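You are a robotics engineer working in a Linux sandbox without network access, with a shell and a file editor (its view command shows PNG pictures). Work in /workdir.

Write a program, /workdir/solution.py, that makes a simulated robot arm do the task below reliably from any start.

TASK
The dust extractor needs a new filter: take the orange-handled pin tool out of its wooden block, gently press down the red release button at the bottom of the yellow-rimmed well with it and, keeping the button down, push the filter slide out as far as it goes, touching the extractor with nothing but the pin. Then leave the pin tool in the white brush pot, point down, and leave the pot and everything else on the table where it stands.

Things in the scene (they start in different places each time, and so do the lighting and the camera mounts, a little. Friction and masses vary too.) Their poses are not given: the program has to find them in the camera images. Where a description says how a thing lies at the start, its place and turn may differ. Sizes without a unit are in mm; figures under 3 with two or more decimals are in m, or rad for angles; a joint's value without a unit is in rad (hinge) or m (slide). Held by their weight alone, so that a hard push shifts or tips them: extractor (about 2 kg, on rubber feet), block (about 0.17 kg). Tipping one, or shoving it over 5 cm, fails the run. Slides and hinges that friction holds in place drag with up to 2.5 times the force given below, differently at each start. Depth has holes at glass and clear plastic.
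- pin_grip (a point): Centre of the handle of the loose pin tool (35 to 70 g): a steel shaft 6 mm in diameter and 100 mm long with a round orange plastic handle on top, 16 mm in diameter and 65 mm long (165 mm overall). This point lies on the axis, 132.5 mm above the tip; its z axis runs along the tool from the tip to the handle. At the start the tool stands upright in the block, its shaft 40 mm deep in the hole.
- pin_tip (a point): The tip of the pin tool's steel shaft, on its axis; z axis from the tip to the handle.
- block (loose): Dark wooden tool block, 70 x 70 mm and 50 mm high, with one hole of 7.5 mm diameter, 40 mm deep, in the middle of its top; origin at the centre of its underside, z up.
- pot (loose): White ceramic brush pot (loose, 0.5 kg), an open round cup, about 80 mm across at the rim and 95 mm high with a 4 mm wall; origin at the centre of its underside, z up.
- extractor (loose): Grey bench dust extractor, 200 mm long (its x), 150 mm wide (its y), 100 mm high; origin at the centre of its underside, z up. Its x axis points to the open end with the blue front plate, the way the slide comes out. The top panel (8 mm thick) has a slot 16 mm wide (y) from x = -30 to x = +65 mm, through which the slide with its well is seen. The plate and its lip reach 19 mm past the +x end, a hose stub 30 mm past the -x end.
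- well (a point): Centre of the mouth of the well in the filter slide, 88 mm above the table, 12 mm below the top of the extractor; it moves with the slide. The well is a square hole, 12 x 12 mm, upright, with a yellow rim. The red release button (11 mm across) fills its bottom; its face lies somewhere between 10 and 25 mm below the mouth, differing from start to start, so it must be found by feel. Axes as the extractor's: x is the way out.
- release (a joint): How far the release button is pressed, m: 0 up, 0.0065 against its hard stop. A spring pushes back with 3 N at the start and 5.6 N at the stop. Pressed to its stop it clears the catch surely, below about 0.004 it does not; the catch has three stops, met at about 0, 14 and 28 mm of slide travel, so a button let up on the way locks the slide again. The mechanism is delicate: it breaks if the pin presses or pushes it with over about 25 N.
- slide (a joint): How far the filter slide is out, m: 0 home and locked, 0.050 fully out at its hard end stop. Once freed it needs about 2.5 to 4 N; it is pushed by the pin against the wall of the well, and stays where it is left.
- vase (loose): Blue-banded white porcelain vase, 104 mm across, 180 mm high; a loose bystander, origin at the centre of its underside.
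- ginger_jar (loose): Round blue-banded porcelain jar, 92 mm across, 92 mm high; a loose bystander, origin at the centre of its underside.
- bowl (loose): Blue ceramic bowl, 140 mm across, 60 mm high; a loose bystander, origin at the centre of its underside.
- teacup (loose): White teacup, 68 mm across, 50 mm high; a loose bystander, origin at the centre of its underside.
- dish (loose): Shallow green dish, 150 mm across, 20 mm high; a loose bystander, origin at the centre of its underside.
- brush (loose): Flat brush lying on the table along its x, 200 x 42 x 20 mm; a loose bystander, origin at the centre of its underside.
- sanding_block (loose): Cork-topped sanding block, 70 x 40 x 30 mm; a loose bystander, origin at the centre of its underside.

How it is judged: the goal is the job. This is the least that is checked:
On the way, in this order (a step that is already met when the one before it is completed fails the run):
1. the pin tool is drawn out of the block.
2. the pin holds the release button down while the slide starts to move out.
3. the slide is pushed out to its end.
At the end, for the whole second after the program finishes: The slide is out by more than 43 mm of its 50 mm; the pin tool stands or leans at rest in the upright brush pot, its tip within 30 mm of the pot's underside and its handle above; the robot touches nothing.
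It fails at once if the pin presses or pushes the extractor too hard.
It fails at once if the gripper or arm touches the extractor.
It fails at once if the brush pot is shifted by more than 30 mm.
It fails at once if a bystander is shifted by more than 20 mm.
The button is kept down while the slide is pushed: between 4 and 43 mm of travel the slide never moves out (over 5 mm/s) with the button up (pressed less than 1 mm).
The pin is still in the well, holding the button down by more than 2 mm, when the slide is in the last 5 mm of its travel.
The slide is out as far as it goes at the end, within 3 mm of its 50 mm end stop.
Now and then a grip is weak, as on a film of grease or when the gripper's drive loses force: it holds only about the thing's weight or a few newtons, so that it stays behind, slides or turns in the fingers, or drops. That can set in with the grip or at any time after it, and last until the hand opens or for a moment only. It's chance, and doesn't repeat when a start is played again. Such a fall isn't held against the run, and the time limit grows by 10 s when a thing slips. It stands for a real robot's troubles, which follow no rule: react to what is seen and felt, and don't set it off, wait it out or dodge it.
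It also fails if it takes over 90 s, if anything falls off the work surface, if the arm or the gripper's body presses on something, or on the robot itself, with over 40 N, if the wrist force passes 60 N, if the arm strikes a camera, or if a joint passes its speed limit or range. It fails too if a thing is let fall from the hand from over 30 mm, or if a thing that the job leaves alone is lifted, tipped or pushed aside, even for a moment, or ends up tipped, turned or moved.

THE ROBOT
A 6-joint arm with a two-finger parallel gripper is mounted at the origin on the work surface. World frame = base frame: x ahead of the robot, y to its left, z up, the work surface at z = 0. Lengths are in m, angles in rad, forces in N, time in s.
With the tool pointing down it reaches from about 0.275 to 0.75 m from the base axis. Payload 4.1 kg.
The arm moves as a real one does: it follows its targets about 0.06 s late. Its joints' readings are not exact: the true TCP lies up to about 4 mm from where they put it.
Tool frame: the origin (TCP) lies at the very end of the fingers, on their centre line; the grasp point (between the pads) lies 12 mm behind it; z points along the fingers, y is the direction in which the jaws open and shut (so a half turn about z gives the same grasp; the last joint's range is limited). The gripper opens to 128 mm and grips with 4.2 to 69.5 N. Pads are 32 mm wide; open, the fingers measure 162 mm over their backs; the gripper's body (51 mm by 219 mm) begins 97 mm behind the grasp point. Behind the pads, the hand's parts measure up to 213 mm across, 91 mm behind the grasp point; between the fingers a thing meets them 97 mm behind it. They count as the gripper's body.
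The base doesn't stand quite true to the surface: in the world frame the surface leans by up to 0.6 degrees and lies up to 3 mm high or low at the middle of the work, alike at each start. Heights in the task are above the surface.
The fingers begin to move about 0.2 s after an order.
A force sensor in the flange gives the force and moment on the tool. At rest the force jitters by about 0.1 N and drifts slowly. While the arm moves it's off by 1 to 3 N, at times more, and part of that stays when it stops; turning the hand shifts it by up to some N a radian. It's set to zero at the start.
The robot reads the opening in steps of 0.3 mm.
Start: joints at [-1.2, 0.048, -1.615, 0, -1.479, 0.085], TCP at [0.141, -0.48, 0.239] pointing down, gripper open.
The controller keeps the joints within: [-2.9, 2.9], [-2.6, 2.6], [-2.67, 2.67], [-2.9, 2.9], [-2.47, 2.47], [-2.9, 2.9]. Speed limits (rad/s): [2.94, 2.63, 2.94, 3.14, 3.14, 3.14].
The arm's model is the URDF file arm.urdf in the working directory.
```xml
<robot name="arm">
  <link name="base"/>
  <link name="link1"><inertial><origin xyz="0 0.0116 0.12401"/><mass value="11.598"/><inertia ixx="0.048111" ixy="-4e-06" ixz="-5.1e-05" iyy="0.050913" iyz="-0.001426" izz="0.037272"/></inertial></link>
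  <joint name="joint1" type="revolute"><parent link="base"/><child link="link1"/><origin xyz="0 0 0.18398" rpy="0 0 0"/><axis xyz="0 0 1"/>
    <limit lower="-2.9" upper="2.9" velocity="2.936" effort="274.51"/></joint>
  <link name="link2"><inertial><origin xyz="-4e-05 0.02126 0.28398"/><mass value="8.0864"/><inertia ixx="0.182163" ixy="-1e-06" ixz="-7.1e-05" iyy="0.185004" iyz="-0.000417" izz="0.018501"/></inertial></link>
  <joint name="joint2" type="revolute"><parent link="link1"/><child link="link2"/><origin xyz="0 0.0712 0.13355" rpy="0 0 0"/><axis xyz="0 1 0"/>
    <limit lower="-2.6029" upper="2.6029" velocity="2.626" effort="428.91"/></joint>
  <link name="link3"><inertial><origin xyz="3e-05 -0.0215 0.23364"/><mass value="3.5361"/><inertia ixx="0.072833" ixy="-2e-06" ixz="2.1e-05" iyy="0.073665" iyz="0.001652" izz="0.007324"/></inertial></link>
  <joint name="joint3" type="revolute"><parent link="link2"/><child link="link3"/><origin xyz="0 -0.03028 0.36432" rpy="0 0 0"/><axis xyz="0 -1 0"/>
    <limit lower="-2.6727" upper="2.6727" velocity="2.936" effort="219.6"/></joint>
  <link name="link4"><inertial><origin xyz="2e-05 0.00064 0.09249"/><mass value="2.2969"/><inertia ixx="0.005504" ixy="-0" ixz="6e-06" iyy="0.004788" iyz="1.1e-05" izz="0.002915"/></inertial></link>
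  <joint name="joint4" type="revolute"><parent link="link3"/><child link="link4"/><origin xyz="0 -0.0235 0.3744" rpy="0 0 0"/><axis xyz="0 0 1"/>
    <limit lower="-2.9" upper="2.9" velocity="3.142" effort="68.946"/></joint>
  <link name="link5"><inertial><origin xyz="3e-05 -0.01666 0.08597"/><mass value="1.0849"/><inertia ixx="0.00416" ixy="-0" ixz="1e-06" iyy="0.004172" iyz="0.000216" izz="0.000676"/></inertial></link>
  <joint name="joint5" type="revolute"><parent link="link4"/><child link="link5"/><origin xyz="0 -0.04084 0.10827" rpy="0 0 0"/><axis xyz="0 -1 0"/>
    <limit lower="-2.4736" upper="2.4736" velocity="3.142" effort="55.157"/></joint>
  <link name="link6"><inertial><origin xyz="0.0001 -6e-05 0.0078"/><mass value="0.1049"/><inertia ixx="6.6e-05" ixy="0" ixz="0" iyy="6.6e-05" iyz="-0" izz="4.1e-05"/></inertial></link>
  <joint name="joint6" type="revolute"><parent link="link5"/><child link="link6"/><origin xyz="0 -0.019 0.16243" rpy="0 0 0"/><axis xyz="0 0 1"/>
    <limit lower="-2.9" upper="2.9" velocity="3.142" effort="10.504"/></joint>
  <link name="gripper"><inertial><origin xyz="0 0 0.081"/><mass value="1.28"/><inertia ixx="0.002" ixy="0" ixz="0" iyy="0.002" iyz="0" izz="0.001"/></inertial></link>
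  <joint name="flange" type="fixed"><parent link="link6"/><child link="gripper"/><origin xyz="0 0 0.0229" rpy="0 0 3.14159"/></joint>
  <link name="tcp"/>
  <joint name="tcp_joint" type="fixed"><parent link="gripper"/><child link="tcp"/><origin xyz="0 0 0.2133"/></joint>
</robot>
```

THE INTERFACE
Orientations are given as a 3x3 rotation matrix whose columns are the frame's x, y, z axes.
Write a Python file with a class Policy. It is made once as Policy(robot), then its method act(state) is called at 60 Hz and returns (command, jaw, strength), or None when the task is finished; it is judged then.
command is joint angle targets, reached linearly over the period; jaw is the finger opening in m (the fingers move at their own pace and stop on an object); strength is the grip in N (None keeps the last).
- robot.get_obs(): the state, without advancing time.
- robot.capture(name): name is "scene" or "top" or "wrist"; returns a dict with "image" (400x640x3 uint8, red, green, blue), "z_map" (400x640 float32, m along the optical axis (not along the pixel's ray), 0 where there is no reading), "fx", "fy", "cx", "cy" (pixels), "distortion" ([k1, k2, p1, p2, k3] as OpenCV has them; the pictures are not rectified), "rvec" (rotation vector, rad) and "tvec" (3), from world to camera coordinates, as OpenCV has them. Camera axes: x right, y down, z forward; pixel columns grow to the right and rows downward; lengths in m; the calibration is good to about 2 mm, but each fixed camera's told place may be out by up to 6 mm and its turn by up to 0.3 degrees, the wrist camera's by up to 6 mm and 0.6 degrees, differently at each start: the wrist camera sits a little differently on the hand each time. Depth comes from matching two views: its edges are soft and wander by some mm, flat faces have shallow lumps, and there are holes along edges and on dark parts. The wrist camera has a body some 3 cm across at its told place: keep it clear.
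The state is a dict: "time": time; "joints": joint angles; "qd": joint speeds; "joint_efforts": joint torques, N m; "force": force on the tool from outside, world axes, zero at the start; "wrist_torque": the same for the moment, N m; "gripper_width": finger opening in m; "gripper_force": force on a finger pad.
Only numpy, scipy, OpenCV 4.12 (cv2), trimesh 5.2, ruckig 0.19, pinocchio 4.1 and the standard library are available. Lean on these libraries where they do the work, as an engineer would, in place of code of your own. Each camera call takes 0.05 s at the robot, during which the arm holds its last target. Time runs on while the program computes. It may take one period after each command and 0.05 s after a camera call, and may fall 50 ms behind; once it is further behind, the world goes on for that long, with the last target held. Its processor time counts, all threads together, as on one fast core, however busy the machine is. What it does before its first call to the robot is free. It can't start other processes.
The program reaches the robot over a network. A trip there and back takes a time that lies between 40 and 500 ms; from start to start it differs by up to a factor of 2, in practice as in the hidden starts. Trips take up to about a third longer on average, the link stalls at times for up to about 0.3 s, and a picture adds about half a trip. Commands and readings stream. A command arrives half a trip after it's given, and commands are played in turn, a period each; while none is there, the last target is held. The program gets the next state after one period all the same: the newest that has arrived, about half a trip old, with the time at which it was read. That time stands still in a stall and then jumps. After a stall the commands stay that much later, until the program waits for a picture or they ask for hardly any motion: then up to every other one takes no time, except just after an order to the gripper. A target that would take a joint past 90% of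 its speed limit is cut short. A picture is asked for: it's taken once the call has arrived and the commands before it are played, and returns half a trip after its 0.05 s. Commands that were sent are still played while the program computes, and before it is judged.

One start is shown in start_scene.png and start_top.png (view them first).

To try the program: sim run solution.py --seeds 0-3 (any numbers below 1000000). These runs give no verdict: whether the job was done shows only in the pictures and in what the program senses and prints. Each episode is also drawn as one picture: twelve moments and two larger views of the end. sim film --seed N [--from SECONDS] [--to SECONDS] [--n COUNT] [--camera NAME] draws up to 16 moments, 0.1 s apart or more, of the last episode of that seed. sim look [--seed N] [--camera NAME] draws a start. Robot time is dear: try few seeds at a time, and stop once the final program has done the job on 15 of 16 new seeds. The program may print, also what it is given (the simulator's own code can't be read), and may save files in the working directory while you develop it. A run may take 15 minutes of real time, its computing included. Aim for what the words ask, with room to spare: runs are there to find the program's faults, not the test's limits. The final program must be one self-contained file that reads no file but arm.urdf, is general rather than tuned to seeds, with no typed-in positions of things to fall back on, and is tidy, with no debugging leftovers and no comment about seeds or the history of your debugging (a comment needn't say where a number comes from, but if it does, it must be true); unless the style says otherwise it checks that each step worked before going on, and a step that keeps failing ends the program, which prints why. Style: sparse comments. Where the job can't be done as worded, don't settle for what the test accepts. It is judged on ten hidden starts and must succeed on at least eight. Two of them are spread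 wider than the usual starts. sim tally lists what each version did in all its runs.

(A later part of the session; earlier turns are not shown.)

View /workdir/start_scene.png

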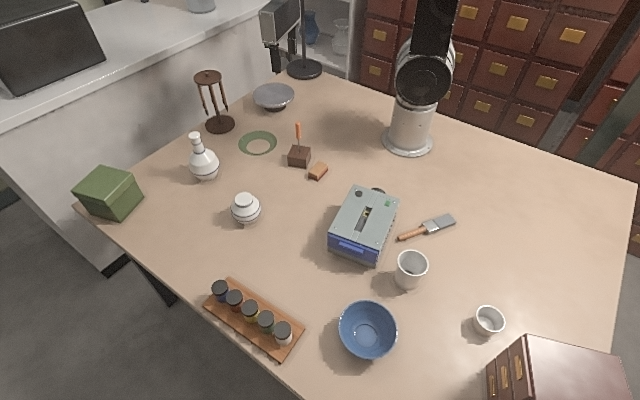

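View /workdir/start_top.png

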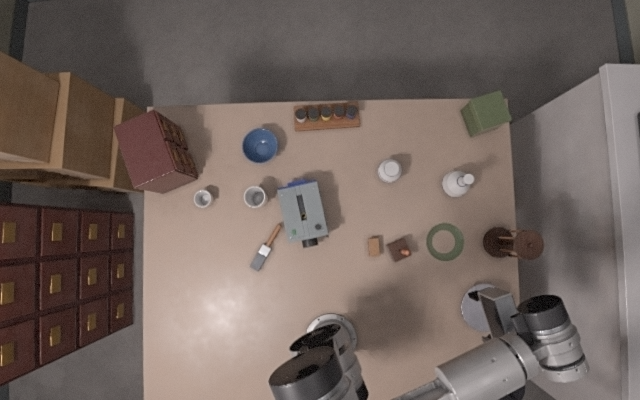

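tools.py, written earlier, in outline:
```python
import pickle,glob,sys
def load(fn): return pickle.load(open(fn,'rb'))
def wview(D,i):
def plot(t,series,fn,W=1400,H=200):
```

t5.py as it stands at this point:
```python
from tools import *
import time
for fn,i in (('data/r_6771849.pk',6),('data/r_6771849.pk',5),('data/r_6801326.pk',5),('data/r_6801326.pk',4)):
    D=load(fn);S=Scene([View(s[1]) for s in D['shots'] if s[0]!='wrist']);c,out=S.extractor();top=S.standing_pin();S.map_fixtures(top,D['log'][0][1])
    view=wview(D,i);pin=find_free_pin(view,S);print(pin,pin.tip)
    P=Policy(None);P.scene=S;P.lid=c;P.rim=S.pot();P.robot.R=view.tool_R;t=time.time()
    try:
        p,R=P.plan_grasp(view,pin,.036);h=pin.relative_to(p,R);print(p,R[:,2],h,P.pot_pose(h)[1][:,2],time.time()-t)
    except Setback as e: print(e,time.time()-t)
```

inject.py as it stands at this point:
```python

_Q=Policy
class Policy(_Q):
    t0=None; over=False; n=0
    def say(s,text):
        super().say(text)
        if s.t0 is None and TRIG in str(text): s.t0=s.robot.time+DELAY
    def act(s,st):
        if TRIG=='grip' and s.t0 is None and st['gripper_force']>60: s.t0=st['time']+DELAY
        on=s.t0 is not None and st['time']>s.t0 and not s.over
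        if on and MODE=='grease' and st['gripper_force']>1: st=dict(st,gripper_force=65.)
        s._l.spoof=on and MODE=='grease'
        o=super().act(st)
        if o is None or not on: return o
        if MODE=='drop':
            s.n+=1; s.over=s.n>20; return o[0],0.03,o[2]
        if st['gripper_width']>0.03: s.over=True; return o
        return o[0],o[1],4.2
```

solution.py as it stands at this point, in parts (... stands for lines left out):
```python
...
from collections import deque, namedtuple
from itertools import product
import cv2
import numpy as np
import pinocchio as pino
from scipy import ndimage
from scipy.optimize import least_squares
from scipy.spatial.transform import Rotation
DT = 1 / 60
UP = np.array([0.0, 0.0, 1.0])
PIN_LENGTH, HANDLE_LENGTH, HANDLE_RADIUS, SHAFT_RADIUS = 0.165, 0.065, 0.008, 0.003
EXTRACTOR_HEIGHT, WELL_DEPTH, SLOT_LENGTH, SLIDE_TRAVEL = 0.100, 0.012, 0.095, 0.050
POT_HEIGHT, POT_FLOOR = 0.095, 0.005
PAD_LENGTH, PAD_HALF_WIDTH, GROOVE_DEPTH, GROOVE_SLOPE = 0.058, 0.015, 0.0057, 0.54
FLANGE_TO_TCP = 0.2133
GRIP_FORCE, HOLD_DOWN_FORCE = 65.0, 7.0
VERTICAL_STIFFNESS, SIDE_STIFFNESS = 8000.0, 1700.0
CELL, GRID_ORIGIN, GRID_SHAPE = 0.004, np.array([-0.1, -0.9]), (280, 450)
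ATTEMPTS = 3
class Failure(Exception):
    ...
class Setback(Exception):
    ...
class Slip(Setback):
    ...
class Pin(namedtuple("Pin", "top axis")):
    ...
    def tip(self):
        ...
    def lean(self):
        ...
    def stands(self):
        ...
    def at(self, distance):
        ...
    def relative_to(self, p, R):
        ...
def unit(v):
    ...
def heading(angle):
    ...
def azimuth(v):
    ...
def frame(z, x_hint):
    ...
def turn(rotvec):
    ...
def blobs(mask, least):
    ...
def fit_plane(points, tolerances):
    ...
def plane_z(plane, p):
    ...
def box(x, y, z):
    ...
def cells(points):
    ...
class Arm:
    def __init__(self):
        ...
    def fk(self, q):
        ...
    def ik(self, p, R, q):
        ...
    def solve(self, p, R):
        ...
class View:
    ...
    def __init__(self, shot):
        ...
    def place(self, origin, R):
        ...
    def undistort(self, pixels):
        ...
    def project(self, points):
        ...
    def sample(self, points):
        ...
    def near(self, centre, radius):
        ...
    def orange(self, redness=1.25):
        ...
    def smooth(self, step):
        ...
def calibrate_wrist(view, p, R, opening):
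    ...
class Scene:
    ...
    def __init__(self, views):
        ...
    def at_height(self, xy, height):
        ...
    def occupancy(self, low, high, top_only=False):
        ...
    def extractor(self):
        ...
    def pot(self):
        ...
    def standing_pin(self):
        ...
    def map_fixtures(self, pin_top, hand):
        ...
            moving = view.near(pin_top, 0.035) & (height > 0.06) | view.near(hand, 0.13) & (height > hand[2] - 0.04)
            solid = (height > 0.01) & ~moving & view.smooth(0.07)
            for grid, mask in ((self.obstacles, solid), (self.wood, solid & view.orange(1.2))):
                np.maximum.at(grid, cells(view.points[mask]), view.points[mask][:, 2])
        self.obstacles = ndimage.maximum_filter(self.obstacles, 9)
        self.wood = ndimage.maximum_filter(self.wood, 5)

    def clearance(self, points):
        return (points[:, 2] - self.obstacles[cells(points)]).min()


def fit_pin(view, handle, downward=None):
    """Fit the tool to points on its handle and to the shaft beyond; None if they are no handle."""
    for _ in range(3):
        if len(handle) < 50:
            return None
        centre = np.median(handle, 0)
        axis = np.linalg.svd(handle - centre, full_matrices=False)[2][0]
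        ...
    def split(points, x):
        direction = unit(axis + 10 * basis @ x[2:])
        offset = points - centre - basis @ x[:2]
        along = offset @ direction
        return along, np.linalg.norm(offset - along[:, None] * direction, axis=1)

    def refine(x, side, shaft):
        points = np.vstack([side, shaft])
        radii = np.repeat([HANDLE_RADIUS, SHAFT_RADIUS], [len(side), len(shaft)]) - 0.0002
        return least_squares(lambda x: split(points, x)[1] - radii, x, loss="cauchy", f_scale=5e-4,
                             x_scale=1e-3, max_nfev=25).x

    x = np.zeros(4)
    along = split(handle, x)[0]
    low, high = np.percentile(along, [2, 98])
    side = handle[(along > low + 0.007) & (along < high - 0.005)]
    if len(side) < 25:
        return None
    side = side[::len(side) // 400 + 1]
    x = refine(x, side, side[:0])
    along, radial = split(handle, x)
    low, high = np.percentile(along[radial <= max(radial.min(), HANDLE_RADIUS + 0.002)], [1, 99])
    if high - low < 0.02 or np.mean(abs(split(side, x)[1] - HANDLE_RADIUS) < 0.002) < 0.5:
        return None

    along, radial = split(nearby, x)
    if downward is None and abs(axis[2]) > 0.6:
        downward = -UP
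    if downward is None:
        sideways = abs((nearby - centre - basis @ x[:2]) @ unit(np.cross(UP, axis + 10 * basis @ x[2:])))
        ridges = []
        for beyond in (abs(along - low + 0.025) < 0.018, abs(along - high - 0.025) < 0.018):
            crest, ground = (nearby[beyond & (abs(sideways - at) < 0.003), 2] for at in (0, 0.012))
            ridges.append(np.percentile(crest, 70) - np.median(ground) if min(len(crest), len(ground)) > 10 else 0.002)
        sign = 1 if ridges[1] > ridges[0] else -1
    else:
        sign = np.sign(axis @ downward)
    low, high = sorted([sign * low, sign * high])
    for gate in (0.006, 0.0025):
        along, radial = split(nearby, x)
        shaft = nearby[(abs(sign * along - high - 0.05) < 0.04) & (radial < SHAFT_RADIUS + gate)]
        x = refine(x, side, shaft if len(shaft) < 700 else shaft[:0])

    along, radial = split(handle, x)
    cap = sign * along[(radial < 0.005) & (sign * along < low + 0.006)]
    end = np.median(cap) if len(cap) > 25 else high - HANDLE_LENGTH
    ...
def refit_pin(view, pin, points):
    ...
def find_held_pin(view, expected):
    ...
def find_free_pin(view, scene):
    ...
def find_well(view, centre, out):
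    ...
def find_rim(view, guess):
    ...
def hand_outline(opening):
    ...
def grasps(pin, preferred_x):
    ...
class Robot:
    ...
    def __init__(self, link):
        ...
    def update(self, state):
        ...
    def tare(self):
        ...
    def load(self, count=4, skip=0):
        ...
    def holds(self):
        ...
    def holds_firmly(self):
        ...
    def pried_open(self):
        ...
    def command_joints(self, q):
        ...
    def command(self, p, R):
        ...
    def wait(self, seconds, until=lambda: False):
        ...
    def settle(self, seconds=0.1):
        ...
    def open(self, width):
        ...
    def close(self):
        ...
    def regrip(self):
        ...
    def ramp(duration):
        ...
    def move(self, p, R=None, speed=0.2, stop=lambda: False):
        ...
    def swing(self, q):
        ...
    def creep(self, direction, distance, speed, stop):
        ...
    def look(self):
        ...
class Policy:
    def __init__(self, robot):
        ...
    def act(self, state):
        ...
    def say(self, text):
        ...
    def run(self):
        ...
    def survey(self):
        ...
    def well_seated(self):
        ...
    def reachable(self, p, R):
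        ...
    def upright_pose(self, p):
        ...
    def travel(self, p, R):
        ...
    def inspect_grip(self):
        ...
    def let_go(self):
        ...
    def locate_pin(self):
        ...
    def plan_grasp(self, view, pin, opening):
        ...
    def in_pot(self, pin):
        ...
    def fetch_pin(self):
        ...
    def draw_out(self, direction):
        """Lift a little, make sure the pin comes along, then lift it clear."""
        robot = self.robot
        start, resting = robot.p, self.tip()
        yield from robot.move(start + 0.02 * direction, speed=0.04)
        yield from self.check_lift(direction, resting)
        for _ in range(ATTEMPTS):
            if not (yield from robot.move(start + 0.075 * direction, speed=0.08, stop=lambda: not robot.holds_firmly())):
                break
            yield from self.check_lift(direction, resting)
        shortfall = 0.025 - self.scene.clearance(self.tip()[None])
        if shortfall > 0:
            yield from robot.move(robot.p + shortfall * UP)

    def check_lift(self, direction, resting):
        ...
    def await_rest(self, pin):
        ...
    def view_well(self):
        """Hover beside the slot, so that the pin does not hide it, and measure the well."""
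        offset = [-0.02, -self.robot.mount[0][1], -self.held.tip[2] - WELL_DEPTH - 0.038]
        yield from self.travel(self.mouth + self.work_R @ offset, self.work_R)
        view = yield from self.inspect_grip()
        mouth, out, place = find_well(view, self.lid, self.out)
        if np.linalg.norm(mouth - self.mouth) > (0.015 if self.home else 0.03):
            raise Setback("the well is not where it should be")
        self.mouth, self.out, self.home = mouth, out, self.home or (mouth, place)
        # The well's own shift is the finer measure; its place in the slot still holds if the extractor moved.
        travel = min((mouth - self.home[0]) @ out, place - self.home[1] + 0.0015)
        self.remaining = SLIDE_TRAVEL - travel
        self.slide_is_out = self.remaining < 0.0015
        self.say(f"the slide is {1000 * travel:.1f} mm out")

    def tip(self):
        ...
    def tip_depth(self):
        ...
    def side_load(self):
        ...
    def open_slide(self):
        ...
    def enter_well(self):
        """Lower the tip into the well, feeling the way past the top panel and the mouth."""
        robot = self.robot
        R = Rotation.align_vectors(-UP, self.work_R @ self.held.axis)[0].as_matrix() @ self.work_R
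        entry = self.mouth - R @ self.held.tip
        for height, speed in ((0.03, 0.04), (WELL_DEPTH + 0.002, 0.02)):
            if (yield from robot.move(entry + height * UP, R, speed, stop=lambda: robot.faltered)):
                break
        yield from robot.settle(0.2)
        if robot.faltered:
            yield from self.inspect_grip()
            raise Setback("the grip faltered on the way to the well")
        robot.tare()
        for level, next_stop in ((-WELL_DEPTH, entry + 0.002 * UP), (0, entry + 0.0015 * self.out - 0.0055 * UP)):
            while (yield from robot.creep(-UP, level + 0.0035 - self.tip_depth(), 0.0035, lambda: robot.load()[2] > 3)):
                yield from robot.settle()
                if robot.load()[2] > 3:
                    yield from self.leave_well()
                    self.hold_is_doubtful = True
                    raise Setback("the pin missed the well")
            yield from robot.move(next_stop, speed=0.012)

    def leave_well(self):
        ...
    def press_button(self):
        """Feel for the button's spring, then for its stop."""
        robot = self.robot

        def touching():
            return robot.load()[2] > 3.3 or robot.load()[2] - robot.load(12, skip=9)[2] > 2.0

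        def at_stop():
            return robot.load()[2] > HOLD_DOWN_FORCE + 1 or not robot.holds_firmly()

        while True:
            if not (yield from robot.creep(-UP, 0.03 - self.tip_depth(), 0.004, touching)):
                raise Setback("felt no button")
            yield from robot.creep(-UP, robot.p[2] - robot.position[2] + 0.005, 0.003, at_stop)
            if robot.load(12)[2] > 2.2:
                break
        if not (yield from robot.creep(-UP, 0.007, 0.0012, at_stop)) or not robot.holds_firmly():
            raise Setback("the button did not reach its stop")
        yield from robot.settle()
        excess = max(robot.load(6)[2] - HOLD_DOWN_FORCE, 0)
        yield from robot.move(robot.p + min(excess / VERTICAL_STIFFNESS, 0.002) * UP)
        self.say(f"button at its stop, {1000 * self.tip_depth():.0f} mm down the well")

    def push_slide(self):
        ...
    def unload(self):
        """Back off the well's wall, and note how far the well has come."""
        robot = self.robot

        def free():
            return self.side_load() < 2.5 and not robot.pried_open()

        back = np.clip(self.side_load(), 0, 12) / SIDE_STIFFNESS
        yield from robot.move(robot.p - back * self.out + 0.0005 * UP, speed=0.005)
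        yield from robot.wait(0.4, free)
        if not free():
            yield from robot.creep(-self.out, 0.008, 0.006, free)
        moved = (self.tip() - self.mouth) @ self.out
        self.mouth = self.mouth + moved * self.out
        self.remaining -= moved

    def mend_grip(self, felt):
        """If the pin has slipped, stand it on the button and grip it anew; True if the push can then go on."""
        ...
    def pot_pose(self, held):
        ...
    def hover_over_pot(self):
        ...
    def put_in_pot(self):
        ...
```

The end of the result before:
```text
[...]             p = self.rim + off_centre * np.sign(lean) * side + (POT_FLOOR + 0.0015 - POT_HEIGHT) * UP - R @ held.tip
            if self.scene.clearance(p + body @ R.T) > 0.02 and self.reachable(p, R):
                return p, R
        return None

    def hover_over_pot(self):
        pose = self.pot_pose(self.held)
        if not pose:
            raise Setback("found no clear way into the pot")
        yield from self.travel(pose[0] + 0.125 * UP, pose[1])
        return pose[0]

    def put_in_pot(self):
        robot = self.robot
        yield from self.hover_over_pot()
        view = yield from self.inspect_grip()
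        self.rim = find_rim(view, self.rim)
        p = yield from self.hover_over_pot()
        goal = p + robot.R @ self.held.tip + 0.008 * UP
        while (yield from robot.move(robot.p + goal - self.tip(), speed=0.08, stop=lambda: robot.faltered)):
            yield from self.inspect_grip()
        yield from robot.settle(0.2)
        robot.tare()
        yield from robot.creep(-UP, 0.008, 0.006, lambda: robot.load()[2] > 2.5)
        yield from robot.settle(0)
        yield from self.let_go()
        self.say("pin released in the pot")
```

```bash
cd /workdir; sim film --seed 14 --from 52 --to 61 --n 12 --camera wrist; python -c "
from tools import *
D=load('data/r_7978390.pk')
I=[s[1]['image'][...,::-1] for s in D['shots'] if s[0]=='wrist']
S=Scene([View(s[1]) for s in D['shots'] if s[0]!='wrist']);c,out=S.extractor();top=S.standing_pin();S.map_fixtures(top,D['log'][0][1])
print(find_free_pin(wview(D,5),S),c,out)
D=load('data/r_8085709.pk')
J=[s[1]['image'][...,::-1] for s in D['shots'] if s[0]=='wrist']
cv2.imwrite('m.png',np.vstack([np.hstack(I[4:6]),np.hstack(J[7:9]),np.hstack(J[9:11]),np.hstack(J[11:13])]))"
```

View /workdir/m.png

```text
picture: /workdir/pics/part_2_14.png
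Pin(top=array([ 0.5073, -0.0472,  0.0059]), axis=array([ 0.5803, -0.7677,  0.2719])) [0.5043 0.0768 0.1031] [ 0.9529 -0.3032 -0.    ]
```

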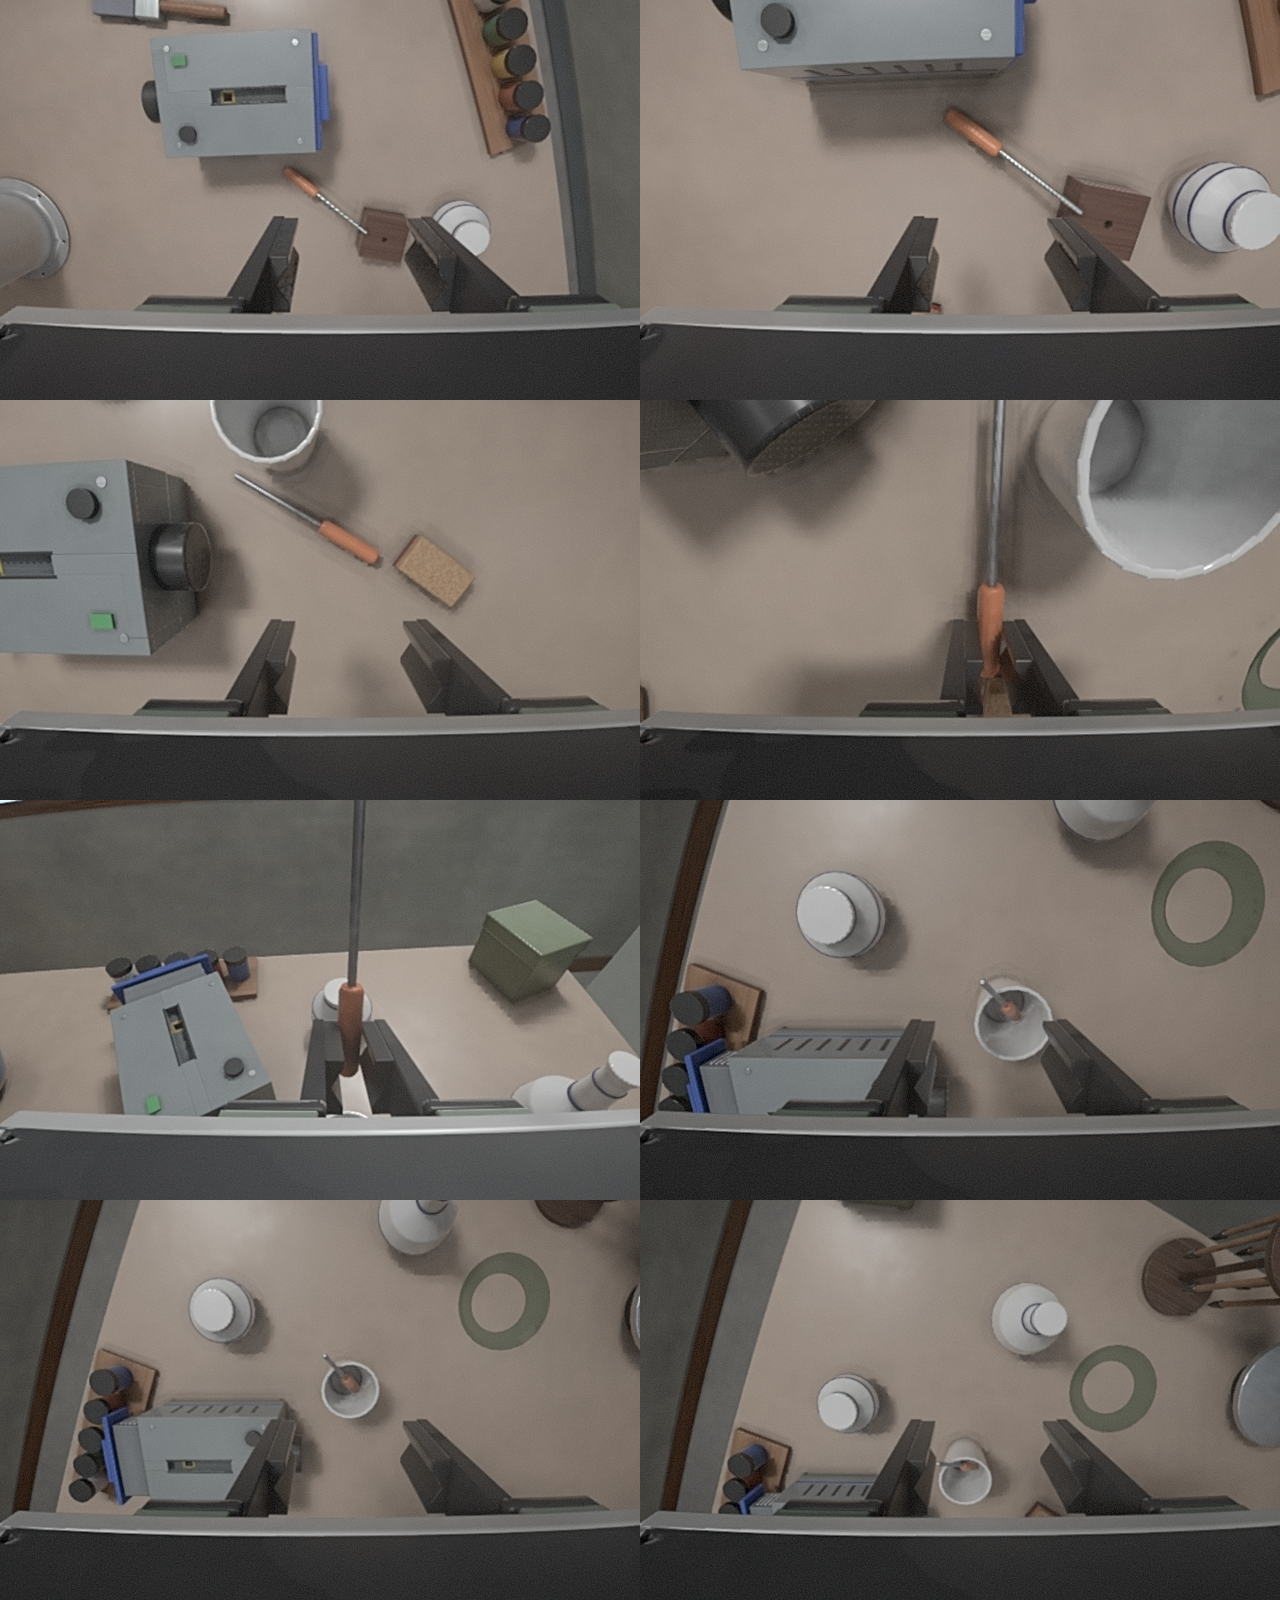

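```bash
cd /workdir; python - <<'E'
def rep(s,a,b):
    assert s.count(a)==1,(s.count(a),a); return s.replace(a,b)
s=open('p1.py').read()
a=s.index("        sideways = abs(");b=s.index("    else:\n        sign = np.sign")
s=s[:a]+'''        direction = unit(axis + 10 * basis @ x[2:])
        ends = [centre + basis @ x[:2] + end * direction for end in (low, high)]
        sign = 1 if shaft_evidence(nearby, ends[1], direction) > shaft_evidence(nearby, ends[0], -direction) else -1
'''+s[b:]
s=rep(s,'''def fit_pin(''','''def shaft_evidence(points, start, direction):
    """How many short stretches of a near-level line show a thin ridge at the line's height."""
    along, aside, above = ((points - start) @ np.roll(frame(direction, UP), 1, axis=1)[:, [0, 2, 1]]).T
    count = 0
    for station in np.arange(0.012, 0.08, 0.008):
        strips = [above[(abs(along - station) < 0.004) & (abs(aside - at) < 0.003)] for at in (0, -0.011, 0.011)]
        if min(map(len, strips)) > 3:
            crest = np.percentile(strips[0], 70)
            count += abs(crest) < 0.008 and crest > max(map(np.median, strips[1:])) + 0.002
    return count


def fit_pin(''')
s=rep(s,"along, aside, above = ((points - start) @ np.roll(frame(direction, UP), 1, axis=1)[:, [0, 2, 1]]).T","above, aside, along = ((points - start) @ frame(direction, UP)).T")
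s=rep(s,'''    along, radial = split(nearby, x)
    if downward is None and''','''    if downward is None and''')
s=rep(s,'''    def clearance(self, points):''','''    def add_obstacle(self, points):
        np.maximum.at(self.obstacles, cells(points), points[:, 2])

    def clearance(self, points):''')
open('p1.py','w').write(s)
s=open('p2.py').read()
s=rep(s,'''        self.remaining -= moved
''','''        self.remaining -= moved
        drawer = box((0.09, 0.145 + SLIDE_TRAVEL - self.remaining, 50), (-0.09, 0.09, 80), (0, 0, 1))
        self.scene.add_obstacle(self.lid + drawer @ frame(UP, self.out).T)
''')
s=rep(s,"0.03 - self.tip_depth(), 0.004, touching","0.032 - self.tip_depth(), 0.004, touching")
s=rep(s,'''            if not (yield from robot.move(start + 0.075 * direction, speed=0.08, stop=lambda: not robot.holds_firmly())):
''','''            if not (yield from robot.move(start + 0.075 * direction, speed=0.08, stop=lambda: robot.faltered)):
''')
s=rep(s,'''        for level, next_stop in ((-WELL_DEPTH, entry + 0.002 * UP), (0, entry + 0.0015 * self.out - 0.0055 * UP)):
            while (yield from robot.creep(-UP, level + 0.0035 - self.tip_depth(), 0.0035, lambda: robot.load()[2] > 3)):
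                yield from robot.settle()
                if robot.load()[2] > 3:
                    yield from self.leave_well()
                    self.hold_is_doubtful = True
                    raise Setback("the pin missed the well")
            yield from robot.move(next_stop, speed=0.012)
''','''        yield from self.feel_down_to(0.0035 - WELL_DEPTH)
        yield from robot.move(entry + 0.002 * UP, speed=0.012)
        yield from self.feel_down_to(0.0035)
        yield from robot.move(entry + 0.0015 * self.out - 0.0055 * UP)

    def feel_down_to(self, depth):
        robot = self.robot
        while (yield from robot.creep(-UP, depth - self.tip_depth(), 0.0035, lambda: robot.load()[2] > 3)):
            yield from robot.settle()
            if robot.load()[2] > 3:
                yield from self.leave_well()
                self.hold_is_doubtful = True
                raise Setback("the pin missed the well")
''')
s=rep(s,'''        self.slide_is_out = self.remaining < 0.0015
''','''        self.slide_is_out = self.remaining < 0.0015
''')
open('p2.py','w').write(s)
E
cat p1.py p2.py > solution.py; awk 'length>120' solution.py
cat > t5.py <<'E'
from tools import *
import tools
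src=open('solution.py').read().replace("    return count\n","    print('ev',count,end=' ');return count\n");exec(src)
for fn,ii in (('data/r_6771849.pk',(5,6,7,8)),('data/r_6801326.pk',(4,5,6,7)),('data/r_7978390.pk',(4,5)),('data/r_8085709.pk',(6,7))):
    D=load(fn);S=Scene([View(s[1]) for s in D['shots'] if s[0]!='wrist']);top=S.standing_pin();S.map_fixtures(top,D['log'][0][1])
    for i in ii: print(find_free_pin(wview(D,i),S))
E
python t5.py; . ./inj.sh; inj drop 'is 5' 0.6 14
```

```text
ev 0 ev 1 Pin(top=array([0.6857, 0.08  , 0.0377]), axis=array([ 0.8422, -0.1187, -0.5259]))
ev 8 ev 0 Pin(top=array([0.7634, 0.0778, 0.0083]), axis=array([-0.9795,  0.1982, -0.0357]))
ev 7 ev 0 Pin(top=array([0.7577, 0.0806, 0.0063]), axis=array([-0.9785,  0.2023, -0.0397]))
ev 7 ev 0 Pin(top=array([0.7628, 0.078 , 0.0082]), axis=array([-0.9801,  0.1953, -0.0359]))
ev 9 ev 0 Pin(top=array([0.3997, 0.1299, 0.011 ]), axis=array([ 0.593 ,  0.8029, -0.0602]))
ev 0 ev 0 Pin(top=array([0.4429, 0.1857, 0.0066]), axis=array([-0.624 , -0.7783,  0.0701]))
ev 9 ev 0 Pin(top=array([0.3992, 0.1299, 0.0112]), axis=array([ 0.5943,  0.8018, -0.062 ]))
ev 0 ev 0 Pin(top=array([0.4428, 0.1854, 0.0068]), axis=array([-0.6329, -0.7707,  0.0743]))
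ev 5 ev 0 Pin(top=array([ 0.5091, -0.0462,  0.0051]), axis=array([ 0.572 , -0.7772,  0.2622]))
ev 5 ev 0 Pin(top=array([ 0.5073, -0.0472,  0.0059]), axis=array([ 0.5803, -0.7677,  0.2719]))
ev 0 ev 3 Pin(top=array([ 0.4118, -0.1802,  0.0099]), axis=array([ 0.9956, -0.0664, -0.0655]))
ev 0 ev 9 Pin(top=array([ 0.4117, -0.1801,  0.0095]), axis=array([ 0.9952, -0.0798, -0.0565]))
seed 14: ran (48.29 s, 0.56 s of it while the program computed)
  peaks (forces smoothed over 0.04 s; joint_speed as a share of its limit): {'wrist_N': 13.15, 'joint_speed': 0.53}
  printed:
      8.7 s  holding the pin
     10.7 s  the slide is 0.0 mm out
     24.4 s  button at its stop, 27 mm down the well
     36.3 s  the slide is 49.8 mm out
     44.0 s  pin released in the pot
     46.8 s  done: the slide is out and the pin rests in the pot
    data/r_8214235.pk
seed 14 drawn, picture: /workdir/pics/film_32_14.png
1 run
```

```bash
cd /workdir; python - <<'E'
s=open('p1.py').read()
a="        sign = 1 if shaft_evidence(nearby, ends[1], direction) > shaft_evidence(nearby, ends[0], -direction) else -1\n"
assert a in s
s=s.replace(a,'''        lead = shaft_evidence(nearby, ends[1], direction) - shaft_evidence(nearby, ends[0], -direction)
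        sign = np.sign(lead if abs(lead) > 1 else -direction[2])
''')
open('p1.py','w').write(s)
s=open('inject.py').read().replace("TRIG in str(text)","__import__('re').search(TRIG,str(text))");open('inject.py','w').write(s)
E
cat p1.py p2.py > solution.py; . ./inj.sh; inj drop 'is [45]' 0.6 14; sed -n '1,/^def hand_outline/p' solution.py
```

```text
seed 14: ran (75.84 s, 0.94 s of it while the program computed)
  peaks (forces smoothed over 0.04 s; joint_speed as a share of its limit): {'wrist_N': 12.98, 'joint_speed': 0.62}
  printed:
      8.9 s  holding the pin
     10.9 s  the slide is 0.0 mm out
     24.5 s  button at its stop, 27 mm down the well
     36.7 s  the slide is 50.1 mm out
     38.6 s  the pin is no longer in the hand
     51.5 s  the pin did not come along with the hand
     62.1 s  holding the pin
     70.9 s  pin released in the pot
     74.3 s  done: the slide is out and the pin rests in the pot
    data/r_8320194.pk
seed 14 drawn, picture: /workdir/pics/film_33_14.png
1 run
"""Open the extractor's filter slide with the pin tool, then leave the tool in the brush pot."""
from collections import deque, namedtuple
from itertools import product

import cv2
import numpy as np
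import pinocchio as pino
from scipy import ndimage
from scipy.optimize import least_squares
from scipy.spatial.transform import Rotation

DT = 1 / 60
UP = np.array([0.0, 0.0, 1.0])
PIN_LENGTH, HANDLE_LENGTH, HANDLE_RADIUS, SHAFT_RADIUS = 0.165, 0.065, 0.008, 0.003
EXTRACTOR_HEIGHT, WELL_DEPTH, SLOT_LENGTH, SLIDE_TRAVEL = 0.100, 0.012, 0.095, 0.050
POT_HEIGHT, POT_FLOOR = 0.095, 0.005
PAD_LENGTH, PAD_HALF_WIDTH, GROOVE_DEPTH, GROOVE_SLOPE = 0.058, 0.015, 0.0057, 0.54
FLANGE_TO_TCP = 0.2133
GRIP_FORCE, HOLD_DOWN_FORCE = 65.0, 7.0
VERTICAL_STIFFNESS, SIDE_STIFFNESS = 8000.0, 1700.0
CELL, GRID_ORIGIN, GRID_SHAPE = 0.004, np.array([-0.1, -0.9]), (280, 450)
ATTEMPTS = 3


class Failure(Exception):
    """The job cannot go on."""


class Setback(Exception):
    """A step did not work and may be tried again."""


class Slip(Setback):
    """The pin was felt to give in the fingers."""


class Pin(namedtuple("Pin", "top axis")):
    """The end of the handle, and the direction from there to the tip."""

    @property
    def tip(self):
        return self.at(PIN_LENGTH)

    @property
    def lean(self):
        return np.arccos(min(abs(self.axis[2]), 1.0))

    @property
    def stands(self):
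        return self.axis[2] < -np.cos(np.radians(42))

    def at(self, distance):
        return self.top + distance * self.axis

    def relative_to(self, p, R):
        return Pin((self.top - p) @ R, self.axis @ R)


def unit(v):
    return v / np.linalg.norm(v)


def heading(angle):
    return np.array([np.cos(angle), np.sin(angle), 0.0])


def azimuth(v):
    return np.arctan2(v[1], v[0])


def frame(z, x_hint):
    y = unit(np.cross(z, x_hint))
    return np.column_stack([np.cross(y, z), y, z])


def turn(rotvec):
    return Rotation.from_rotvec(rotvec).as_matrix()


def blobs(mask, least):
    count, labels, stats, _ = cv2.connectedComponentsWithStats(mask.astype(np.uint8))
    areas = stats[:, cv2.CC_STAT_AREA]
    return [labels == i for i in np.argsort(-areas) if i and areas[i] >= least]


def fit_plane(points, tolerances):
    """Coefficients of z = a x + b y + c for the dominant near-level plane."""
    design = np.column_stack([points[:, :2], np.ones(len(points))])
    plane = np.array([0, 0, np.median(points[:, 2])])
    for tolerance in tolerances:
        near = abs(design @ plane - points[:, 2]) < tolerance
        plane = np.linalg.lstsq(design[near], points[near, 2], rcond=None)[0]
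    return plane


def plane_z(plane, p):
    return p[..., 0] * plane[0] + p[..., 1] * plane[1] + plane[2]


def box(x, y, z):
    return np.stack(np.meshgrid(*(np.linspace(*span) for span in (x, y, z))), -1).reshape(-1, 3)


def cells(points):
    index = ((points[:, :2] - GRID_ORIGIN) / CELL).astype(int)
    return tuple(np.clip(index, 0, np.array(GRID_SHAPE) - 1).T)


class Arm:
    def __init__(self):
        self.model = pino.buildModelFromUrdf("arm.urdf")
        self.data = self.model.createData()
        self.tcp = self.model.getFrameId("tcp")

    def fk(self, q):
        pino.framesForwardKinematics(self.model, self.data, np.asarray(q))
        pose = self.data.oMf[self.tcp]
        return pose.translation.copy(), pose.rotation.copy()

    def ik(self, p, R, q):
        for _ in range(40):
            p_now, R_now = self.fk(q)
            error = np.r_[p - p_now, pino.log3(R @ R_now.T)]
            if np.linalg.norm(error) < 1e-6:
                inside = (abs(q) < self.model.upperPositionLimit - 0.04).all()
                return q if inside else None
            J = pino.computeFrameJacobian(self.model, self.data, q, self.tcp, pino.LOCAL_WORLD_ALIGNED)
            step = np.linalg.solve(J.T @ J + 1e-6 * np.eye(6), J.T @ error)
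            q = q + step / max(1.0, abs(step).max() / 0.4)
        return None

    def solve(self, p, R):
        """The elbow-up solution for a pose, with the wrist clear of the base, or None."""
        roll = (azimuth(p) - azimuth(R[:, 1]) + np.pi / 2) % (2 * np.pi) - np.pi
        q = self.ik(p, R, np.array([azimuth(p), 0.3, -1.6, 0, -1.25, roll]))
        if q is None or np.hypot(*(p - 0.4 * R[:, 2])[:2]) < 0.25:
            return None
        return q if q[2] < -0.35 and q[4] < -0.3 and abs(q[5]) < 2.75 else None


class View:
    """One picture with its pixels placed in the world."""
    ray_cache = {}

    def __init__(self, shot):
        self.K = np.array([[shot["fx"], 0, shot["cx"]], [0, shot["fy"], shot["cy"]], [0, 0, 1]])
        self.distortion = np.array(shot["distortion"], float)
        self.R = turn(np.ravel(shot["rvec"])).T
        self.origin = -self.R @ np.ravel(shot["tvec"])
        self.rgb = shot["image"].astype(np.float32)
        self.depth = shot["z_map"]
        self.valid = self.depth > 0
        key = self.K.tobytes() + self.distortion.tobytes()
        if key not in self.ray_cache:
            rows, columns = np.indices(self.depth.shape, np.float32)
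            rays = self.undistort(np.dstack([columns, rows]))
            self.ray_cache[key] = rays.reshape(*self.depth.shape, 3).astype(np.float32)
        self.rays = self.ray_cache[key]
        self.place(self.origin, self.R)

    def place(self, origin, R):
        self.origin, self.R = origin, R
        self.points = cv2.transform(self.rays * self.depth[..., None], np.column_stack([R, origin]))

    def undistort(self, pixels):
        flat = cv2.undistortPoints(np.reshape(pixels, (-1, 1, 2)), self.K, self.distortion)[:, 0]
        return np.column_stack([flat, np.ones(len(flat))])

    def project(self, points):
        local = (np.reshape(points, (-1, 3)) - self.origin) @ self.R
        x, y = local[:, 0] / local[:, 2], local[:, 1] / local[:, 2]
        k1, k2, p1, p2, k3 = self.distortion
        r2 = x * x + y * y
        gain = 1 + r2 * (k1 + r2 * (k2 + r2 * k3))
        u = x * gain + 2 * p1 * x * y + p2 * (r2 + 2 * x * x)
        v = y * gain + 2 * p2 * x * y + p1 * (r2 + 2 * y * y)
        return np.column_stack([u, v]) * np.diag(self.K)[:2] + self.K[:2, 2]

    def sample(self, points):
        """Colours seen at a 2-D array of world points."""
        pixels = self.project(points).reshape(*points.shape[:2], 2).astype(np.float32)
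        return cv2.remap(self.rgb, pixels, None, cv2.INTER_LINEAR, borderMode=cv2.BORDER_REPLICATE)

    def near(self, centre, radius):
        dx, dy = self.points[..., 0] - centre[0], self.points[..., 1] - centre[1]
        return self.valid & (dx * dx + dy * dy < radius ** 2)

    def orange(self, redness=1.25):
        r, g, b = cv2.split(self.rgb)
        return self.valid & (r > redness * g) & (g > 1.05 * b) & (r > 45)

    def smooth(self, step):
        """Pixels away from jumps in depth."""
        return self.valid & (cv2.morphologyEx(self.depth, cv2.MORPH_GRADIENT, np.ones((3, 3))) < step)


def calibrate_wrist(view, p, R, opening):
    """The wrist camera's pose in the tool frame, corrected so that the pads' grooves appear where they are."""
    points = (view.points[view.valid] - p) @ R
    apex_y = opening / 2 + GROOVE_DEPTH
    points = points[(points[:, 2] < 0) & (abs(points[:, 0]) < 0.03) & (abs(abs(points[:, 1]) - apex_y) < 0.02)]
    marks = []
    for side in (-1, 1):
        finger = points[points[:, 1] * side > 0] * [1, side, 1]
        pad = finger[(finger[:, 2] > -0.048) & (finger[:, 2] < -0.012)]
        if len(pad) < 300:
            raise Failure("the wrist camera does not see the fingers")
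        apex = [np.percentile(pad[:, 0], 80) - PAD_HALF_WIDTH, apex_y]
        for _ in range(2):
            groove = pad[abs(pad[:, 0] - apex[0]) < 0.009]
            apex = least_squares(lambda a: a[1] - GROOVE_SLOPE * abs(groove[:, 0] - a[0]) - groove[:, 1],
                                 apex, loss="soft_l1", f_scale=3e-4, x_scale=1e-3).x
        heel = finger[(finger[:, 2] < -0.048) & (abs(finger[:, 0] - apex[0]) < 0.01)
                      & (abs(finger[:, 1] - apex[1] - 0.001) < 0.001)]
        marks.append([apex[0], side * apex[1], np.median(heel[:, 2]) + PAD_LENGTH])
    marks = np.array(marks)
    twist = turn(UP * (np.pi / 2 - azimuth(marks[1] - marks[0])))
    return twist @ ((view.origin - p) @ R - marks.mean(0)), twist @ R.T @ view.R


class Scene:
    """The table as the fixed cameras see it at the start."""

    def __init__(self, views):
        self.views, self.heights, planes = views, [], []
        for view in views:
            x, y, z = cv2.split(view.points)
            reach = np.hypot(x, y)
            inside = view.valid & (x > 0) & (reach > 0.17) & (reach < 0.9)
            planes.append(fit_plane(view.points[inside & (abs(z) < 0.03)][::10], (0.015, 0.008, 0.005)))
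            self.heights.append(np.where(inside & (z < 0.3), z - plane_z(planes[-1], view.points), -1))
        self.table = np.mean(planes, 0)

    def at_height(self, xy, height):
        return np.array([xy[0], xy[1], plane_z(self.table, np.asarray(xy)) + height])

    def occupancy(self, low, high, top_only=False):
        grid = np.zeros(GRID_SHAPE, np.float32)
        for view, height in zip(self.views[:1] if top_only else self.views, self.heights):
            grid[cells(view.points[(height > low) & (height < high)])] = 1
        return grid

    def extractor(self):
        """Centre of the top panel and the way out."""
        lid = cv2.morphologyEx(self.occupancy(0.086, 0.114), cv2.MORPH_CLOSE, np.ones((2, 2)))
        lid = ndimage.binary_fill_holes(lid).astype(np.uint8)
        disc = cv2.getStructuringElement(cv2.MORPH_ELLIPSE, (25, 25))
        for blob in blobs(cv2.morphologyEx(lid, cv2.MORPH_OPEN, disc), 1200):
            xy = (np.argwhere(blob) + 0.5) * CELL + GRID_ORIGIN
            centre, size, angle = cv2.minAreaRect(xy.astype(np.float32))
            if abs(max(size) - 0.215) > 0.04 or abs(min(size) - 0.155) > 0.03:
                continue
            out = heading(np.radians(angle) + (np.pi / 2 if size[1] > size[0] else 0))
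            centre = self.at_height(centre, EXTRACTOR_HEIGHT)
            vote = 0
            for view, height in zip(self.views, self.heights):
                r, g, b = cv2.split(view.rgb)
                offset = view.points[(height > 0.02) & (b > 1.3 * r) & (b > 1.25 * g)] - centre
                along, across = offset @ out, offset @ np.cross(UP, out)
                vote += np.sign(along[(abs(across) < 0.07) & (abs(abs(along) - 0.105) < 0.025)]).sum()
            if abs(vote) > 10:
                return centre, out * np.sign(vote)
        raise Failure("cannot find the extractor")

    def pot(self):
        """Centre of the rim: a hollow ring of the right size and height."""
        radius = np.hypot(*(np.indices((29, 29)) - 14)) * CELL
        ring, hollow, outside = abs(radius - 0.037) < 0.005, radius < 0.02, abs(radius - 0.054) < 0.003
        walls = cv2.morphologyEx(self.occupancy(0.066, 0.108), cv2.MORPH_CLOSE, np.ones((3, 3)))
        clutter = cv2.filter2D(self.occupancy(0.066, 0.108, top_only=True), -1,
                               2 * hollow / hollow.sum() + outside / outside.sum())
        score = cv2.filter2D(walls, -1, ring / ring.sum()) - clutter
        score[cv2.dilate(self.occupancy(0.12, 0.3), (radius < 0.04).astype(np.uint8)) > 0] = 0
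        best = np.array(np.unravel_index(score.argmax(), GRID_SHAPE))
        if score.max() < 0.5:
            raise Failure("cannot find the brush pot")
        return self.at_height((best + 0.5) * CELL + GRID_ORIGIN, POT_HEIGHT)

    def standing_pin(self):
        """Top of the orange handle that stands alone above a block-high platform."""
        radius = np.hypot(*(np.indices((21, 21)) - 10)) * CELL
        platform = (radius > 0.014) & (radius < 0.03)
        support = cv2.filter2D(self.occupancy(0.038, 0.062), -1, platform / platform.sum())
        found = []
        for view, height in zip(self.views, self.heights):
            for blob in blobs(view.orange() & (height > 0.1) & (height < 0.19), 6):
                points = view.points[blob]
                xy = np.median(points[points[:, 2] >= np.median(points[:, 2]), :2], 0)
                if np.ptp(points[:, :2], axis=0).max() < 0.07:
                    found.append((support[cells(xy[None])][0], xy))
        score, xy = max(found, key=lambda f: f[0], default=(0, None))
        if score < 0.4:
            raise Failure("cannot find the pin tool in its block")
        return self.at_height(xy, 0.01 + PIN_LENGTH)

    def map_fixtures(self, pin_top, hand):
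        """Height maps of everything but the pin and the hand, and of the orange-brown things among it."""
        self.obstacles, self.wood = np.zeros(GRID_SHAPE), np.zeros(GRID_SHAPE)
        for view, height in zip(self.views, self.heights):
            moving = view.near(pin_top, 0.035) & (height > 0.06) | view.near(hand, 0.13) & (height > hand[2] - 0.04)
            solid = (height > 0.01) & ~moving & view.smooth(0.07)
            for grid, mask in ((self.obstacles, solid), (self.wood, solid & view.orange(1.2))):
                np.maximum.at(grid, cells(view.points[mask]), view.points[mask][:, 2])
        self.obstacles = ndimage.maximum_filter(self.obstacles, 9)
        self.wood = ndimage.maximum_filter(self.wood, 5)

    def add_obstacle(self, points):
        np.maximum.at(self.obstacles, cells(points), points[:, 2])

    def clearance(self, points):
        return (points[:, 2] - self.obstacles[cells(points)]).min()


def shaft_evidence(points, start, direction):
    """How many short stretches of a near-level line show a thin ridge at the line's height."""
    above, aside, along = ((points - start) @ frame(direction, UP)).T
    count = 0
    for station in np.arange(0.012, 0.08, 0.008):
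        strips = [above[(abs(along - station) < 0.004) & (abs(aside - at) < 0.003)] for at in (0, -0.011, 0.011)]
        if min(map(len, strips)) > 3:
            crest = np.percentile(strips[0], 70)
            count += abs(crest) < 0.008 and crest > max(map(np.median, strips[1:])) + 0.002
    return count


def fit_pin(view, handle, downward=None):
    """Fit the tool to points on its handle and to the shaft beyond; None if they are no handle."""
    for _ in range(3):
        if len(handle) < 50:
            return None
        centre = np.median(handle, 0)
        axis = np.linalg.svd(handle - centre, full_matrices=False)[2][0]
        along = (handle - centre) @ axis
        ordered = np.sort(along)
        first = ordered[np.argmax(np.searchsorted(ordered, ordered + 0.07) - np.arange(len(ordered)))]
        close = np.linalg.norm(np.cross(handle - centre, axis), axis=1) < 0.016
        handle = handle[close & (along >= first) & (along <= first + 0.07)]
    away = unit(np.cross(axis, np.cross(centre - view.origin, axis)))
    centre, basis = centre + 0.006 * away, np.column_stack([away, np.cross(axis, away)])
    nearby = view.points[view.near(centre, 0.16)]
    nearby = nearby[np.linalg.norm(np.cross(nearby - centre, axis), axis=1) < 0.04]

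    def split(points, x):
        direction = unit(axis + 10 * basis @ x[2:])
        offset = points - centre - basis @ x[:2]
        along = offset @ direction
        return along, np.linalg.norm(offset - along[:, None] * direction, axis=1)

    def refine(x, side, shaft):
        points = np.vstack([side, shaft])
        radii = np.repeat([HANDLE_RADIUS, SHAFT_RADIUS], [len(side), len(shaft)]) - 0.0002
        return least_squares(lambda x: split(points, x)[1] - radii, x, loss="cauchy", f_scale=5e-4,
                             x_scale=1e-3, max_nfev=25).x

    x = np.zeros(4)
    along = split(handle, x)[0]
    low, high = np.percentile(along, [2, 98])
    side = handle[(along > low + 0.007) & (along < high - 0.005)]
    if len(side) < 25:
        return None
    side = side[::len(side) // 400 + 1]
    x = refine(x, side, side[:0])
    along, radial = split(handle, x)
    low, high = np.percentile(along[radial <= max(radial.min(), HANDLE_RADIUS + 0.002)], [1, 99])
    if high - low < 0.02 or np.mean(abs(split(side, x)[1] - HANDLE_RADIUS) < 0.002) < 0.5:
        return None

    if downward is None and abs(axis[2]) > 0.6:
        downward = -UP
    if downward is None:
        direction = unit(axis + 10 * basis @ x[2:])
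        ends = [centre + basis @ x[:2] + end * direction for end in (low, high)]
        lead = shaft_evidence(nearby, ends[1], direction) - shaft_evidence(nearby, ends[0], -direction)
        sign = np.sign(lead if abs(lead) > 1 else -direction[2])
    else:
        sign = np.sign(axis @ downward)
    low, high = sorted([sign * low, sign * high])
    for gate in (0.006, 0.0025):
        along, radial = split(nearby, x)
        shaft = nearby[(abs(sign * along - high - 0.05) < 0.04) & (radial < SHAFT_RADIUS + gate)]
        x = refine(x, side, shaft if len(shaft) < 700 else shaft[:0])

    along, radial = split(handle, x)
    cap = sign * along[(radial < 0.005) & (sign * along < low + 0.006)]
    end = np.median(cap) if len(cap) > 25 else high - HANDLE_LENGTH
    direction = sign * unit(axis + 10 * basis @ x[2:])
    return Pin(centre + basis @ x[:2] + end * direction, direction)


def refit_pin(view, pin, points):
    """Reflections can bleach the handle, so fit again to points chosen by place, not colour."""
    along = (points - pin.top) @ pin.axis
    radial = np.linalg.norm(np.cross(points - pin.top, pin.axis), axis=1)
    inside = (radial < HANDLE_RADIUS + 0.002) & (along > -0.005) & (along < HANDLE_LENGTH + 0.003)
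    return fit_pin(view, points[inside], pin.axis) or pin


def find_held_pin(view, expected):
    """The pin in the tool frame, or None."""
    near = view.near(view.tool_p, 0.08)
    points = view.points[near]
    x, y, z = ((points - view.tool_p) @ view.tool_R).T
    between = (abs(y) < 0.0062) & (np.hypot(x, z + 0.02) < 0.075)
    pin = fit_pin(view, points[between & view.orange()[near]], view.tool_R @ expected.axis)
    return pin and refit_pin(view, pin, points[between]).relative_to(view.tool_p, view.tool_R)


def find_free_pin(view, scene):
    """The pin in the world, or None."""
    mask = view.orange(1.32)
    points = view.points[mask]
    beyond_fingers = (points - view.tool_p) @ view.tool_R[:, 2] > 0.005
    on_table = (np.hypot(*points[:, :2].T) < 0.85) & (points[:, 0] > 0) & (abs(points[:, 2] - 0.1) < 0.12)
    wood = scene.wood[cells(points)]
    mask[mask] = beyond_fingers & on_table & ((wood == 0) | (points[:, 2] > wood + 0.006))
    for blob in blobs(mask, 60)[:4]:
        pin = fit_pin(view, view.points[blob])
        if pin:
            return refit_pin(view, pin, view.points[view.near(pin.top, 0.09)])
    return None


def find_well(view, centre, out):
    """The well's mouth, the way out and the well's distance from the slot's inner end."""
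    lid = view.points[view.near(centre, 0.07) & (abs(view.points[..., 2] - centre[2]) < 0.012)]
    if len(lid) < 2000:
        raise Setback("the extractor is not where it was")
    plane = fit_plane(lid[::4], (0.006, 0.002))
    height = view.points[..., 2] - plane_z(plane, view.points)
    slots = blobs(view.near(centre + 0.017 * out, 0.07) & (height < -0.004) & (height > -0.045), 300)
    if not slots:
        raise Setback("cannot see the slot")
    below = view.points[slots[0]]
    # The slot's outline is where these rays cross the panel, 3 mm under its face.
    share = (view.origin[2] - plane_z(plane, below) + 0.003) / (view.origin[2] - below[:, 2])
    opening = view.origin + (below - view.origin) * share[:, None]
    panel = (view.near(centre, 0.14) & (abs(height) < 0.003)).astype(np.uint8)
    panel = cv2.morphologyEx(panel, cv2.MORPH_OPEN, np.ones((5, 5)))
    _, size, angle = cv2.minAreaRect(view.points[blobs(panel, 1)[0], :2])
    along = heading(np.radians(angle) + (np.pi / 2 if size[1] > size[0] else 0))
    along[2] = plane[:2] @ along[:2]
    out = unit(along) * np.sign(along @ out)
    axes = np.array([out, np.cross(UP, out)])
    ends = np.percentile((opening - opening.mean(0)) @ axes.T, [3, 97], axis=0)
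    if abs(ends[1, 0] - ends[0, 0] - 0.94 * SLOT_LENGTH) > 0.008:
        raise Setback("cannot see the whole slot")
    middle = opening.mean(0) + ends.mean(0) @ axes - (WELL_DEPTH - 0.003) * UP

    step = 0.00025
    a, b = np.mgrid[-210:211, -36:37] * step
    grid = middle + a[..., None] * out + b[..., None] * np.cross(UP, out)
    colour = view.sample(grid)
    brightness = colour.sum(2) + 60
    yellow = (colour[..., :2].min(2) - colour[..., 2]) / np.median(brightness)
    patch = ndimage.uniform_filter1d(yellow.mean(1) - np.median(yellow), 73)[36:-36]
    if patch.max() < 0.012:
        raise Setback("cannot see the well's yellow rim")
    square = abs(np.indices((73, 73)) - 36).max(0) * step
    rim, hole = (square > 0.006) & (square < 0.0085), square < 0.005
    template = (rim / rim.sum() - hole / hole.sum()).astype(np.float32)
    score = cv2.matchTemplate(yellow + 0.05 * np.log(brightness), template, cv2.TM_CCORR)[:, 0]
    best = np.where(patch > 0.8 * patch.max(), score, -np.inf).argmax() + 36, 36
    return grid[best], out, a[best] + SLOT_LENGTH / 2


def find_rim(view, guess):
    """Centre of the pot's rim; the guess stands if too little of it shows."""
    points = view.points[view.near(guess, 0.056) & (abs(view.points[..., 2] - guess[2]) < 0.015)]
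    points = points[np.linalg.norm(points[:, :2] - guess[:2], axis=1) > 0.02]
    if len(points) < 100:
        return guess
    z = np.percentile(points[:, 2], 85)
    xy = points[points[:, 2] > z - 0.004, :2]
    fit = least_squares(lambda c: np.linalg.norm(xy - c[:2], axis=1) - c[2], [*guess[:2], 0.038],
                        loss="cauchy", f_scale=0.002, x_scale=1e-3)
    return np.array([*fit.x[:2], z]) if abs(fit.x[2] - 0.037) < 0.004 else guess


def hand_outline(opening):
```

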